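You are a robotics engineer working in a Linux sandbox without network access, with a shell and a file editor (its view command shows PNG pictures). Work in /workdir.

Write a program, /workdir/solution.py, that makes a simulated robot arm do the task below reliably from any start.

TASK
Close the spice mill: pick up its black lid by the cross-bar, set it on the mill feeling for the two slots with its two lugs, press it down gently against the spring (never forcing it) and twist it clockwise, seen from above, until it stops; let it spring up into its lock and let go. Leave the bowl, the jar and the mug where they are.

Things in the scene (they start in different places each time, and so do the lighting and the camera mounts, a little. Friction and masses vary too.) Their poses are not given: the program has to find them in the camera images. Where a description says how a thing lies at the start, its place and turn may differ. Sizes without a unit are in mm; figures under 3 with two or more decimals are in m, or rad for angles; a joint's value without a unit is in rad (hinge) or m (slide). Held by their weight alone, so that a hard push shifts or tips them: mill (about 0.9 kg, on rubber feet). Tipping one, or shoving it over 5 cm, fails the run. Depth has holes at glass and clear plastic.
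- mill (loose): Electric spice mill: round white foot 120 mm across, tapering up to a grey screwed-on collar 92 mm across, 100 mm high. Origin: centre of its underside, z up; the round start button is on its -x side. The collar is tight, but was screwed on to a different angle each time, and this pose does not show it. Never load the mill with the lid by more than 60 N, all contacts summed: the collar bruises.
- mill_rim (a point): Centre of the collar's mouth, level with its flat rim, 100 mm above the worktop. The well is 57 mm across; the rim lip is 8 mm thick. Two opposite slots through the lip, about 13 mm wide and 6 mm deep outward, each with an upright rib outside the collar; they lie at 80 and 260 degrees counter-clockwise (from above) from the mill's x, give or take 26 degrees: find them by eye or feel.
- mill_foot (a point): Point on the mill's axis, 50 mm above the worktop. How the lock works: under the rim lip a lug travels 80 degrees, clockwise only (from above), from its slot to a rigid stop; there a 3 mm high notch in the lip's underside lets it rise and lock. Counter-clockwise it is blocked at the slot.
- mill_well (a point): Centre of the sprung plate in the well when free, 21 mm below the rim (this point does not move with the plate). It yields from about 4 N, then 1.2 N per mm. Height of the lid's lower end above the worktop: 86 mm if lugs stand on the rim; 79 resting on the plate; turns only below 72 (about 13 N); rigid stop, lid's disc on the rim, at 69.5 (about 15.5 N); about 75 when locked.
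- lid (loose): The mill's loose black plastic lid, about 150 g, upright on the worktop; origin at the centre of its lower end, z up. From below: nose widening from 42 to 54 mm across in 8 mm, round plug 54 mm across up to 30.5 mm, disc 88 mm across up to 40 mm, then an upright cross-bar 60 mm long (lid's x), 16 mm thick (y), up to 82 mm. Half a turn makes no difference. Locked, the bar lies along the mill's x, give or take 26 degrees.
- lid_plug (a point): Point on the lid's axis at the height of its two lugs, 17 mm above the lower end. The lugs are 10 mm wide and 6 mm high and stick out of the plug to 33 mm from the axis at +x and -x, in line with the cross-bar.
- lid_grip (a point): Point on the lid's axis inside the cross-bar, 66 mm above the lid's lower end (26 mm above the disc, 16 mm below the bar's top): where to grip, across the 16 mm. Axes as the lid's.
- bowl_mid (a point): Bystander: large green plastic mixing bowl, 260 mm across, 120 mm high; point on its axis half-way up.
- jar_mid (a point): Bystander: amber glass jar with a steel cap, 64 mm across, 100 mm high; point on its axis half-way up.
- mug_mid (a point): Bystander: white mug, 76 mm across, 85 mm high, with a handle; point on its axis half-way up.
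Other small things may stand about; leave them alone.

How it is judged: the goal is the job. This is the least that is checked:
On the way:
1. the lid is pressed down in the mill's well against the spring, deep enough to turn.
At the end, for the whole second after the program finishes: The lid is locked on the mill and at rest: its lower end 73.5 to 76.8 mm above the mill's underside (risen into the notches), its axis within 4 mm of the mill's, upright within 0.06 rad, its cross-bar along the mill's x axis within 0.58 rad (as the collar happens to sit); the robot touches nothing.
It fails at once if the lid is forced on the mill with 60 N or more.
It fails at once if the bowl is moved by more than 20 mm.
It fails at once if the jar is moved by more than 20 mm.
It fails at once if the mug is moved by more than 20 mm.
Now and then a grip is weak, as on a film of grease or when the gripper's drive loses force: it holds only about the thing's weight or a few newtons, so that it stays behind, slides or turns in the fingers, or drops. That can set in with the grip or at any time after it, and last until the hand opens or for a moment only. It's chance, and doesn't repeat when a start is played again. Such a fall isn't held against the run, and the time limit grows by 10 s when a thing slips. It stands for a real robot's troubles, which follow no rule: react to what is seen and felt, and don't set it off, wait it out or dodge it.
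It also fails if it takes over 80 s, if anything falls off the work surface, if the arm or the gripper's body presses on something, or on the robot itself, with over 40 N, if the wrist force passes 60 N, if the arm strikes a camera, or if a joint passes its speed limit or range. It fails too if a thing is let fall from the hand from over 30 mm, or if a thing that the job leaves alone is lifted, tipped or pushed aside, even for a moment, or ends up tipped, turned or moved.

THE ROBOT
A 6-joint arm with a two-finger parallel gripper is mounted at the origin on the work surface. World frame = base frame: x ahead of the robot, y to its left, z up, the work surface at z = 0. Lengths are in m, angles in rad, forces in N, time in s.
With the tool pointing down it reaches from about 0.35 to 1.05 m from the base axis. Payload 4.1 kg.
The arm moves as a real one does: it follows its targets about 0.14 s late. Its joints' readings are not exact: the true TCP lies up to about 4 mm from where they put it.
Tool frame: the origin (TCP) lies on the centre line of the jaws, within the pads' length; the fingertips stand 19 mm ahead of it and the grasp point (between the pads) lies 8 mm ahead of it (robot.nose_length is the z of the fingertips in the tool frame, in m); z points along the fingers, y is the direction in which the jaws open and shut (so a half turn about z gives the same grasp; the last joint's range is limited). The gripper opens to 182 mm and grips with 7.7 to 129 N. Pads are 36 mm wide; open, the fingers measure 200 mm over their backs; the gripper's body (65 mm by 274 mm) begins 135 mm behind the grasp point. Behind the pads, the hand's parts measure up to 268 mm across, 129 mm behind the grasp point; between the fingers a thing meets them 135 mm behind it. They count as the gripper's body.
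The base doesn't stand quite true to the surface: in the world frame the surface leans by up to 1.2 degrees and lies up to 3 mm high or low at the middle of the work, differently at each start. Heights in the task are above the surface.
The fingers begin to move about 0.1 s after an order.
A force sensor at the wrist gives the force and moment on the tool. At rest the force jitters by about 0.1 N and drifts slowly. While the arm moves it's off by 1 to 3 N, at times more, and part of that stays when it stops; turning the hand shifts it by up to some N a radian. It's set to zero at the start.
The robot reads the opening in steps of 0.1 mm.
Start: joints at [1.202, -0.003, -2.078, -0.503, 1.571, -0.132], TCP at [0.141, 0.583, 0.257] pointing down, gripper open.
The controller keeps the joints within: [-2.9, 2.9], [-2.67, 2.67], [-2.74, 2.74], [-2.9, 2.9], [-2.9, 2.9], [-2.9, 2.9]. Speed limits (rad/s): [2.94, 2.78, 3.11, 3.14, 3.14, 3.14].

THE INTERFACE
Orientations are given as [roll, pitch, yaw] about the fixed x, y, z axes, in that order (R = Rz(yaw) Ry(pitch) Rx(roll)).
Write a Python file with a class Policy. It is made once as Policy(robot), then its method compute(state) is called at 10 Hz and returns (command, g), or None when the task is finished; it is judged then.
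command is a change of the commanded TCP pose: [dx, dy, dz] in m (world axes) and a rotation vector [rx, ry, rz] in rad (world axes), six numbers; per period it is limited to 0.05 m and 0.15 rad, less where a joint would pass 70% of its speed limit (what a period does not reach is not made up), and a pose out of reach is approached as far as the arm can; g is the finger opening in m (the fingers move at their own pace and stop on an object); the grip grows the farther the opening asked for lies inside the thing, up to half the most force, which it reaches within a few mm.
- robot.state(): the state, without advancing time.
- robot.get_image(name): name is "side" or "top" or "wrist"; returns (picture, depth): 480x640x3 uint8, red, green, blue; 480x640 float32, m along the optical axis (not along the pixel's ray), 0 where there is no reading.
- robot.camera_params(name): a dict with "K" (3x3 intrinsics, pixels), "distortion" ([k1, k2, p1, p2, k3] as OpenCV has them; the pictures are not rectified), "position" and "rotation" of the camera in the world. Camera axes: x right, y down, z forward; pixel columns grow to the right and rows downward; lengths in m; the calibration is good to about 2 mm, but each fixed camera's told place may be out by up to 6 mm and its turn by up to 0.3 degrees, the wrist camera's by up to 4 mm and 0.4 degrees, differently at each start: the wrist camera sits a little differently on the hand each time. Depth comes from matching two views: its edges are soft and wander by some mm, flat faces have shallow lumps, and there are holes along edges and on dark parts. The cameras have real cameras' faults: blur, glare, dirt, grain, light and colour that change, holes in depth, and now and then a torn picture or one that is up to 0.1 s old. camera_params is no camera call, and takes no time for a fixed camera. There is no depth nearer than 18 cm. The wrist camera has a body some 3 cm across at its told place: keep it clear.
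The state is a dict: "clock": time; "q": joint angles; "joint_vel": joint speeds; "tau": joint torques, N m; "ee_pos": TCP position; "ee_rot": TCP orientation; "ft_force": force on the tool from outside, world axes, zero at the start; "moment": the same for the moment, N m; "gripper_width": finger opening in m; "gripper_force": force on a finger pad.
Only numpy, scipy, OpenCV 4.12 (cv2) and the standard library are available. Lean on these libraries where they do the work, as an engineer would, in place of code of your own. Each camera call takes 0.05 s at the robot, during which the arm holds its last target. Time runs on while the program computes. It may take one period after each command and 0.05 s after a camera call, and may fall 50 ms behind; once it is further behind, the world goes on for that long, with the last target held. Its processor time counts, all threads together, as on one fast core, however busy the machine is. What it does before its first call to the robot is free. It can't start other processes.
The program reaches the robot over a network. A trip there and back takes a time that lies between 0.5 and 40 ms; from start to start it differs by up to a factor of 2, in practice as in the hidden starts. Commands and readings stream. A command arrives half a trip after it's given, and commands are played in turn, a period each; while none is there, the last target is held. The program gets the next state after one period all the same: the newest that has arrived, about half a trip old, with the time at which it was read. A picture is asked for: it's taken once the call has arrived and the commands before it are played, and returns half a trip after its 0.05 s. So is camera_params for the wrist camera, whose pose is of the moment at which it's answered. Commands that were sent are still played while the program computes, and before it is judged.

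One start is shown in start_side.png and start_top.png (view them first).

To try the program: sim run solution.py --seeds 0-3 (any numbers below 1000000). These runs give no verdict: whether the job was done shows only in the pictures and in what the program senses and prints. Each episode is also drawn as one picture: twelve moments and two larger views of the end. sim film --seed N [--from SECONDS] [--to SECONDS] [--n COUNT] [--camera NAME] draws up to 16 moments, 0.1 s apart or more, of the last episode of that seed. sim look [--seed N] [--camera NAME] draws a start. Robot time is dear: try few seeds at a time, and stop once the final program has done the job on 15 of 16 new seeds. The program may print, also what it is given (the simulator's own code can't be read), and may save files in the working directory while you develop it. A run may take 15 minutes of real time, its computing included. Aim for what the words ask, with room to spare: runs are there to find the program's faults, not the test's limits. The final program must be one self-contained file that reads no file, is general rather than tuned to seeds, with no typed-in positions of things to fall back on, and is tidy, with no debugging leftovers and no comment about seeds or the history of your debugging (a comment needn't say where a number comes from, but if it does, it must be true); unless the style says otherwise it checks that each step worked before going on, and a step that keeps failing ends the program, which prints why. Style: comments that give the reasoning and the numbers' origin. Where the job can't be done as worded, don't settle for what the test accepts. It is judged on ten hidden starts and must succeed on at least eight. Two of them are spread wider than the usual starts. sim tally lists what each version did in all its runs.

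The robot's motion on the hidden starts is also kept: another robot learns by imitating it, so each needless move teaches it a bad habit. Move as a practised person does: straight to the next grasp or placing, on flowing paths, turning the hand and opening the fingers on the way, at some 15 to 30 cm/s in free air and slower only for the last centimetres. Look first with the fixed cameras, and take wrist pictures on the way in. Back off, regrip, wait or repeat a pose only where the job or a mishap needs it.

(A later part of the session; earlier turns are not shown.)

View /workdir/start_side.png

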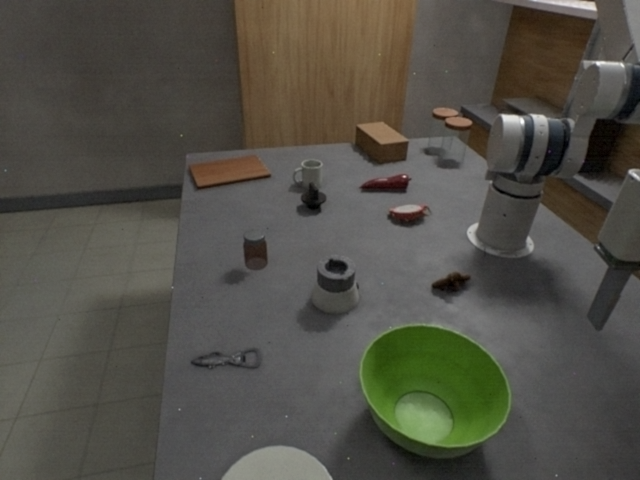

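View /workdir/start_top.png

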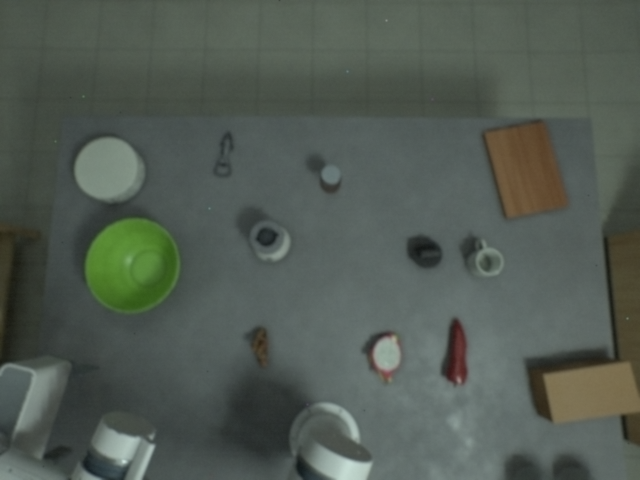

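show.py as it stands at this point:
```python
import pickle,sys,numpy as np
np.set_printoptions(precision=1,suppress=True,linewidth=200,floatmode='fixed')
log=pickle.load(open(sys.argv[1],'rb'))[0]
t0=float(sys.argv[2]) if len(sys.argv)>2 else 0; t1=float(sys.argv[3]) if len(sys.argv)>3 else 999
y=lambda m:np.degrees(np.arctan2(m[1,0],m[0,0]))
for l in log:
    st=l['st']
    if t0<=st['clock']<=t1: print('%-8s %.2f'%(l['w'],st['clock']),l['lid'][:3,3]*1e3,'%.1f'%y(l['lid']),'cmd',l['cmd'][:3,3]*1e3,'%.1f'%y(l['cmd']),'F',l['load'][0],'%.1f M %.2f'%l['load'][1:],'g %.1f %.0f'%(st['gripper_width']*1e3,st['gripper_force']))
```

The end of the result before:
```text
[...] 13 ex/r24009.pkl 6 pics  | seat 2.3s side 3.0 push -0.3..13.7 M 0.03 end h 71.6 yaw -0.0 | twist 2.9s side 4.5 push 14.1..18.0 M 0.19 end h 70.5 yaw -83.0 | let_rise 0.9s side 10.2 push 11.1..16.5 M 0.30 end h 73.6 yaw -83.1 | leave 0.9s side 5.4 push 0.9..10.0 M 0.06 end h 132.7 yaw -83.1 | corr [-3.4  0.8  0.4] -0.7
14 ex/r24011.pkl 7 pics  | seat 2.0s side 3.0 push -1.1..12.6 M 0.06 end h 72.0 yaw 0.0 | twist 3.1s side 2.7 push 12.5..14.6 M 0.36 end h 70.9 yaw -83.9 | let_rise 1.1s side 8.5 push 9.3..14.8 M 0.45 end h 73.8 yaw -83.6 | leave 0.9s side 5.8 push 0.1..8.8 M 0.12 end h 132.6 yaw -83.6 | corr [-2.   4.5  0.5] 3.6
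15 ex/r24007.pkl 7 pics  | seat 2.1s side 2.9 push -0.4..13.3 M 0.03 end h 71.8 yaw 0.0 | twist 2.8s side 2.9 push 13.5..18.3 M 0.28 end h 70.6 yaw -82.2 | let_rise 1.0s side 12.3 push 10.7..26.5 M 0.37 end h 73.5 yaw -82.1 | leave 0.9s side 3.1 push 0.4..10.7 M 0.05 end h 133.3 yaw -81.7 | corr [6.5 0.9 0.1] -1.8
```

```bash
cd /workdir; python3 show.py ex/r23022.pkl 6.2 11.5; echo; python3 show.py ex/r24007.pkl 8 16.2 | grep -v twist
```

```text
carry    6.20 [ -6.2  -1.0 135.5] -0.1 cmd [ -0.0   0.0 124.8] -0.0 F [0.1 0.4] 1.5 M 0.02 g 17.8 0
carry    6.30 [ -1.2  -2.6 134.4] -0.1 cmd [ -0.0  -0.0 118.0] -0.0 F [0.1 0.3] 1.1 M 0.03 g 17.9 0
carry    6.45 [  1.2  -3.8 128.8] -0.1 cmd [ -0.0  -0.0 111.6] -0.0 F [0.2 0.1] 1.5 M 0.02 g 17.9 0
recover  6.60 [ -2.8   0.4 117.5] -1.7 cmd [ -3.2   1.5 119.3] -1.7 F [0.1 0.2] 1.2 M 0.04 g 1.6 0
recover  6.75 [ -3.4   1.9 111.2] -1.7 cmd [ -3.2   1.5 129.3] -1.7 F [-0.3  0.1] -1.2 M 0.01 g 0.4 0
recover  6.85 [ -5.6   5.3 111.4] -1.6 cmd [ -3.2   1.5 129.3] -1.7 F [0.0 0.2] -0.6 M 0.03 g 15.9 0
recover  6.95 [ -5.7   5.4 119.4] -1.6 cmd [ -3.2   1.5 129.3] -1.7 F [0.1 0.1] 1.4 M 0.03 g 39.7 0
recover  7.05 [ -3.3   1.9 127.7] -1.6 cmd [ -3.2   1.5 129.3] -1.7 F [0.4 0.2] 2.8 M 0.03 g 48.8 0
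recover  7.15 [ -3.0   1.5 129.3] -1.6 cmd [ -3.2   1.5 129.3] -1.7 F [0.3 0.2] 1.7 M 0.01 g 49.8 0
recover  7.25 [ -3.3   1.9 129.1] -1.6 cmd [ -3.2   1.5 131.1] -1.7 F [0.3 0.2] 1.3 M 0.04 g 50.0 0
recover  7.41 [ -3.3   1.9 129.4] -1.6 cmd [ -3.2   1.5 136.0] -1.7 F [0.3 0.1] 1.1 M 0.03 g 50.0 0
recover  7.51 [ -3.5   2.2 130.5] -1.6 cmd [ -3.2   1.5 142.9] -1.7 F [0.2 0.2] 0.7 M 0.04 g 50.0 0
recover  7.61 [ -3.5   2.2 134.5] -1.6 cmd [ -3.2   1.5 150.8] -1.7 F [0.2 0.1] 0.4 M 0.03 g 50.0 0
recover  7.71 [ -3.2   1.7 141.4] -1.7 cmd [ -3.2   1.5 158.6] -1.7 F [0.2 0.2] 1.2 M 0.01 g 50.0 0
recover  7.81 [ -2.9   1.1 149.6] -1.7 cmd [ -3.2   1.5 165.5] -1.7 F [0.2 0.2] 1.5 M 0.02 g 50.0 0
recover  7.91 [ -2.7   0.8 157.7] -1.7 cmd [ -3.2   1.5 170.4] -1.7 F [0.2 0.2] 1.5 M 0.04 g 50.0 0
recover  8.01 [ -2.7   0.6 164.9] -1.7 cmd [ -3.2   1.5 172.2] -1.7 F [0.2 0.2] 1.6 M 0.03 g 50.0 0
recover  8.11 [ -2.6   0.5 170.2] -1.7 cmd [ -3.2   1.5 172.2] -1.7 F [0.2 0.2] 2.0 M 0.01 g 50.0 0
grasp    8.21 [ -2.7   0.6 172.8] -1.7 cmd [ -3.1   1.4 169.0] -1.6 F [0.3 0.2] 1.7 M 0.02 g 50.0 0
grasp    8.36 [ -2.9   1.0 173.0] -1.7 cmd [ -2.8   1.1 160.3] -1.5 F [0.2 0.2] 1.1 M 0.00 g 50.0 0
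grasp    8.46 [ -1.9   0.6 173.3] -1.6 cmd [ -2.3   0.7 147.7] -1.3 F [-0.1  0.2] 0.7 M 0.02 g 50.0 0
grasp    8.56 [  1.3  -3.2 170.7] -1.5 cmd [ -1.8   0.2 132.8] -1.2 F [0.5 0.1] 3.5 M 0.01 g 50.0 0
grasp    8.66 [  1.6  -2.6 158.2] -1.5 cmd [ -1.2  -0.3 117.0] -1.0 F [0.1 0.1] 2.5 M 0.02 g 50.0 0
grasp    8.76 [  2.3  -2.4 143.5] -1.4 cmd [ -0.6  -0.7 102.1] -0.8 F [0.1 0.1] 1.5 M 0.01 g 50.0 0
grasp    8.86 [  3.4  -2.5 127.9] -1.3 cmd [-0.1 -1.1 89.5] -0.6 F [0.2 0.2] 2.3 M 0.03 g 50.0 0
grasp    8.96 [  3.9  -2.6 112.5] -1.1 cmd [ 0.2 -1.4 80.8] -0.5 F [0.2 0.1] 1.0 M 0.03 g 50.0 0
grasp    9.06 [ 3.9 -2.6 98.7] -0.9 cmd [ 0.3 -1.5 77.6] -0.5 F [0.2 0.2] 1.0 M 0.03 g 50.0 0
grasp    9.16 [ 3.8 -2.1 88.1] -0.8 cmd [ 0.3 -1.5 77.6] -0.5 F [0.1 0.2] 0.3 M -0.00 g 50.0 0
grasp    9.26 [ 3.3 -2.1 82.3] -0.7 cmd [ 0.3 -1.5 77.6] -0.5 F [0.3 0.2] 0.6 M 0.02 g 34.5 0
seat     9.36 [ 0.2 -2.0 79.9] -0.6 cmd [-2.2 -1.5 75.7] -0.5 F [-0.0  0.0] 0.0 M 0.00 g 15.7 64
seat     9.46 [ 0.3 -2.1 79.7] -0.5 cmd [-2.3 -1.4 74.3] -0.5 F [-2.1 -0.5] 0.9 M 0.00 g 15.7 64
seat     9.56 [ 0.2 -2.2 78.8] -0.5 cmd [-2.2 -1.3 72.9] -0.5 F [-1.2  1.5] 1.5 M 0.04 g 15.7 64
seat     9.66 [-0.1 -2.2 77.1] -0.5 cmd [-2.2 -1.2 71.5] -0.5 F [0.1 1.6] 3.6 M 0.00 g 15.7 64
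seat     9.76 [-0.1 -2.2 75.6] -0.5 cmd [-2.1 -1.2 70.1] -0.5 F [-0.6  1.3] 5.4 M 0.00 g 15.7 64
seat     9.86 [-0.0 -2.2 74.2] -0.5 cmd [-2.1 -1.1 68.7] -0.5 F [-1.7  1.0] 7.0 M -0.02 g 15.7 64
seat     9.96 [ 0.0 -2.4 72.9] -0.5 cmd [-2.2 -1.0 67.6] -0.5 F [-1.8 -0.2] 8.3 M -0.05 g 15.7 64
seat     10.06 [-0.0 -2.6 71.7] -0.5 cmd [-2.2 -0.9 66.7] -0.5 F [-2.1  0.6] 9.8 M -0.06 g 15.7 64
seat     10.16 [-0.0 -2.6 70.6] -0.5 cmd [-2.3 -0.7 66.0] -0.5 F [-2.5  0.5] 11.3 M -0.07 g 15.7 64
twist    10.26 [ 0.4 -3.3 70.3] -0.5 cmd [-2.8 -0.1 67.5] -1.9 F [-15.1  -2.7] 34.9 M -0.11 g 15.9 64
twist    10.36 [ 0.6 -3.5 70.3] -0.5 cmd [-3.4  0.5 69.0] -3.5 F [-19.4  -3.6] 43.7 M -0.10 g 15.9 64
twist    10.46 [ 0.6 -3.5 70.3] -1.3 cmd [-3.9  1.2 70.5] -1.3 F [-15.7  -1.9] 34.7 M 0.34 g 15.9 64
twist    10.56 [ 0.3 -3.0 70.8] -2.2 cmd [-3.8  1.0 70.4] -2.7 F [2.5 0.5] 9.4 M -0.04 g 15.7 64
twist    10.66 [-0.0 -2.8 72.3] -2.1 cmd [-3.7  0.9 69.9] -4.3 F [2.8 1.3] 8.7 M -0.06 g 15.7 64
twist    10.76 [-0.3 -2.8 72.8] -2.4 cmd [-3.6  0.8 69.4] -5.9 F [1.7 0.4] 8.1 M -0.05 g 15.7 64
twist    10.86 [-0.7 -2.8 72.7] -3.7 cmd [-3.6  0.8 68.9] -7.5 F [ 0.5 -0.4] 7.9 M -0.01 g 15.7 64
twist    10.96 [-0.8 -2.9 72.7] -5.2 cmd [-3.6  0.8 68.4] -10.0 F [ 0.6 -0.7] 8.1 M -0.02 g 15.7 64
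twist    11.06 [-1.0 -2.9 72.7] -6.9 cmd [-3.6  0.8 67.9] -13.8 F [ 0.5 -0.8] 8.2 M -0.01 g 15.7 64
twist    11.16 [-1.3 -2.7 72.3] -9.3 cmd [-3.6  0.7 67.4] -18.9 F [ 1.4 -0.8] 8.6 M -0.02 g 15.7 64
twist    11.26 [-1.7 -2.2 71.3] -12.8 cmd [-3.6  0.6 67.2] -24.9 F [ 1.7 -0.6] 9.4 M -0.01 g 15.7 64
twist    11.36 [-2.0 -1.7 70.4] -17.5 cmd [-3.6  0.6 67.7] -30.9 F [ 0.4 -0.3] 20.2 M 0.08 g 15.7 64
twist    11.46 [-1.8 -1.9 70.3] -23.1 cmd [-3.5  0.6 69.2] -36.9 F [ 1.3 -0.7] 33.3 M 0.22 g 15.7 64

carry    8.03 [-42.8 -53.9 130.9] 3.6 cmd [-12.3 -16.9 132.7] 1.4 F [-0.2  0.0] 0.5 M 0.01 g 15.7 64
carry    8.12 [-31.6 -38.1 130.6] 2.4 cmd [ -5.6  -7.8 132.7] 0.6 F [-0.1  0.0] 0.3 M 0.00 g 15.7 64
carry    8.22 [-22.2 -24.9 130.5] 1.3 cmd [ -1.4  -2.0 131.7] 0.2 F [-0.1  0.0] 0.7 M -0.02 g 15.7 64
carry    8.32 [-15.2 -14.5 130.1] 0.6 cmd [ -0.0  -0.0 128.7] -0.0 F [-0.1  0.1] 0.1 M -0.01 g 15.7 64
carry    8.43 [-10.2  -7.0 129.1] 0.0 cmd [ -0.0   0.0 124.5] -0.0 F [-0.2 -0.0] -0.1 M -0.00 g 15.7 64
carry    8.53 [ -4.7  -3.0 128.3] -0.1 cmd [ -0.0  -0.0 119.5] -0.0 F [-0.0  0.1] 0.9 M -0.02 g 15.7 64
carry    8.62 [  0.3  -1.5 126.5] -0.1 cmd [  1.4   0.0 114.6] -0.0 F [-0.2 -0.1] 0.5 M 0.00 g 15.7 64
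carry    8.78 [ -1.8  -2.9 123.7] 1.8 cmd [ -4.3  -0.9 109.4] 1.5 F [-0.2 -0.2] 0.3 M -0.02 g 15.7 64
carry    8.93 [ -1.7  -2.1 118.0] 1.8 cmd [ -2.5  -0.5 105.1] 0.9 F [-0.2 -0.3] 0.0 M 0.02 g 15.7 64
carry    9.03 [ -2.2  -1.2 113.0] 1.5 cmd [ -0.8  -0.2 102.1] 0.3 F [-0.1 -0.4] 0.4 M -0.01 g 15.7 64
seat     9.13 [ -1.7  -0.4 107.9] 1.0 cmd [ 0.0  0.0 98.0] -0.0 F [ 0.1 -0.2] -0.4 M 0.00 g 15.7 64
seat     9.23 [ -0.4   0.2 103.7] 0.5 cmd [-0.0  0.0 95.0] -0.0 F [ 0.1 -0.0] 0.3 M 0.01 g 15.7 64
seat     9.33 [  0.7   0.4 100.0] 0.2 cmd [ 0.0 -0.0 92.0] -0.0 F [ 0.2 -0.0] -0.1 M 0.01 g 15.7 64
seat     9.43 [ 0.8  0.6 96.5] 0.1 cmd [ 0.0 -0.0 89.6] -0.0 F [ 0.2 -0.1] -0.0 M 0.01 g 15.7 64
seat     9.53 [ 0.7  0.7 93.5] 0.0 cmd [-0.0 -0.0 87.6] -0.0 F [ 0.1 -0.0] 0.1 M -0.00 g 15.7 64
seat     9.63 [ 0.7  0.6 91.0] 0.0 cmd [-0.0 -0.0 86.0] -0.0 F [ 0.2 -0.1] -0.4 M 0.01 g 15.7 64
seat     9.73 [ 0.7  0.6 88.9] -0.0 cmd [ 0.0  0.0 84.6] -0.0 F [ 0.2 -0.1] 0.1 M -0.00 g 15.7 64
seat     9.83 [ 0.7  0.6 87.2] -0.0 cmd [-0.0 -0.0 83.2] -0.0 F [ 0.1 -0.1] 0.1 M 0.02 g 15.7 64
seat     9.93 [ 0.8  0.6 85.8] -0.0 cmd [-0.0  0.0 81.8] -0.0 F [ 0.2 -0.1] 0.2 M -0.00 g 15.7 64
seat     10.03 [ 0.8  0.6 84.5] -0.0 cmd [-0.0 -0.0 80.4] -0.0 F [ 0.2 -0.1] 0.4 M 0.00 g 15.7 64
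seat     10.13 [ 0.8  0.6 83.1] -0.0 cmd [-0.0  0.0 79.0] -0.0 F [ 0.2 -0.2] 0.6 M 0.00 g 15.7 64
seat     10.23 [ 0.8  0.6 81.6] -0.0 cmd [-0.0  0.0 77.6] -0.0 F [ 0.3 -0.2] 0.6 M -0.02 g 15.7 64
seat     10.33 [ 0.8  0.6 80.2] -0.0 cmd [-0.0  0.0 76.2] -0.0 F [ 0.3 -0.2] 0.0 M -0.01 g 15.7 64
seat     10.43 [ 1.1  0.4 79.1] 0.0 cmd [-0.0  0.0 74.8] -0.0 F [-1.0 -0.5] 4.6 M 0.00 g 15.7 64
seat     10.53 [ 1.2  0.1 77.9] 0.0 cmd [-0.1  0.1 73.4] -0.0 F [-1.3  0.5] 6.1 M 0.02 g 15.7 64
seat     10.63 [ 1.2  0.1 76.6] 0.0 cmd [-0.1  0.1 72.1] -0.0 F [-1.5  0.5] 7.6 M -0.01 g 15.7 64
seat     10.73 [ 1.2  0.1 75.2] 0.0 cmd [-0.2  0.2 71.1] -0.0 F [-2.2  0.3] 9.2 M 0.02 g 15.7 64
seat     10.83 [ 1.3  0.1 74.0] 0.0 cmd [-0.4  0.3 70.4] -0.0 F [-2.7  0.0] 10.6 M 0.02 g 15.7 64
seat     10.93 [ 1.3  0.1 73.0] 0.0 cmd [-0.5  0.5 69.8] -0.0 F [-2.9 -0.1] 11.7 M 0.03 g 15.7 64
seat     11.03 [ 1.3  0.1 72.3] 0.0 cmd [-0.7  0.6 69.3] -0.0 F [-2.8 -0.2] 12.4 M 0.02 g 15.7 64
seat     11.13 [ 1.3  0.1 71.8] 0.0 cmd [-0.8  0.8 68.9] -0.0 F [-2.6 -0.2] 13.3 M -0.00 g 15.7 64
let_rise 14.03 [ 1.0 -0.4 70.6] -82.6 cmd [ 0.1 -0.6 71.3] -82.0 F [-3.3 -3.2] 19.2 M 0.37 g 15.7 64
let_rise 14.13 [ 1.0 -0.4 70.6] -82.6 cmd [-0.3 -0.6 72.5] -81.8 F [-3.3 -3.2] 19.2 M 0.36 g 15.7 64
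let_rise 14.23 [ 0.8 -0.4 70.5] -82.4 cmd [-0.2 -0.7 73.7] -81.8 F [ 0.8 -1.0] 26.5 M 0.07 g 15.7 64
let_rise 14.33 [ 0.4 -0.2 70.5] -82.2 cmd [ 0.5 -1.1 74.9] -81.8 F [ 8.1 -0.6] 22.5 M 0.03 g 15.7 64
let_rise 14.43 [-0.5 -0.1 70.7] -82.1 cmd [ 1.4 -1.4 76.1] -81.8 F [12.2  1.3] 11.8 M 0.06 g 15.7 64
let_rise 14.53 [-0.6 -0.1 71.3] -82.1 cmd [ 2.2 -1.6 77.3] -81.8 F [9.8 0.4] 11.2 M 0.09 g 15.7 64
let_rise 14.63 [-0.5 -0.1 71.9] -82.1 cmd [ 3.0 -1.9 78.5] -81.8 F [ 7.0 -0.3] 10.7 M 0.06 g 15.7 64
let_rise 14.73 [-0.4 -0.2 72.5] -82.1 cmd [ 3.8 -2.2 79.4] -81.8 F [ 4.1 -1.0] 10.7 M 0.03 g 15.7 64
let_rise 14.83 [-0.3 -0.2 73.0] -82.1 cmd [ 4.3 -2.4 80.1] -81.8 F [ 1.3 -1.8] 10.8 M 0.01 g 15.7 64
let_rise 14.93 [-0.1 -0.3 73.5] -82.1 cmd [ 4.7 -2.6 80.8] -81.8 F [-0.9 -1.9] 11.1 M -0.04 g 15.7 64
leave    15.03 [ 0.2 -0.4 74.0] -82.1 cmd [ 4.7 -2.6 80.8] -81.8 F [-2.2 -1.3] 10.7 M -0.03 g 15.7 64
leave    15.13 [ 0.4 -0.4 74.5] -82.1 cmd [ 4.7 -2.6 80.8] -81.8 F [-2.9 -1.2] 10.1 M -0.04 g 15.7 64
leave    15.23 [-0.5 -0.0 74.0] -82.1 cmd [ 4.7 -2.6 84.7] -81.8 F [0.0 0.1] 0.4 M -0.03 g 31.3 0
leave    15.38 [ 1.8 -1.1 77.4] -81.9 cmd [ 4.7 -2.6 94.7] -81.8 F [0.2 0.1] 1.6 M -0.03 g 49.1 0
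leave    15.48 [ 2.8 -1.5 82.1] -81.9 cmd [  4.7  -2.6 108.3] -81.8 F [0.2 0.1] 1.4 M -0.04 g 49.8 0
leave    15.58 [ 3.2 -1.5 91.0] -81.8 cmd [  4.7  -2.6 123.2] -81.8 F [0.1 0.1] 0.9 M -0.05 g 50.0 0
leave    15.68 [  4.1  -1.7 104.1] -81.8 cmd [  4.7  -2.6 136.9] -81.8 F [0.2 0.1] 0.4 M -0.02 g 50.0 0
leave    15.78 [  4.8  -1.8 118.9] -81.8 cmd [  4.7  -2.6 146.9] -81.8 F [0.1 0.1] 2.0 M -0.03 g 50.0 0
leave    15.88 [  5.5  -1.9 133.3] -81.7 cmd [  4.7  -2.6 150.8] -81.8 F [0.1 0.1] 1.7 M -0.02 g 50.0 0
end      15.98 [  6.2  -2.0 144.9] -81.7 cmd [  4.7  -2.6 150.8] -81.8 F [0.2 0.0] 3.4 M -0.03 g 50.0 0
```

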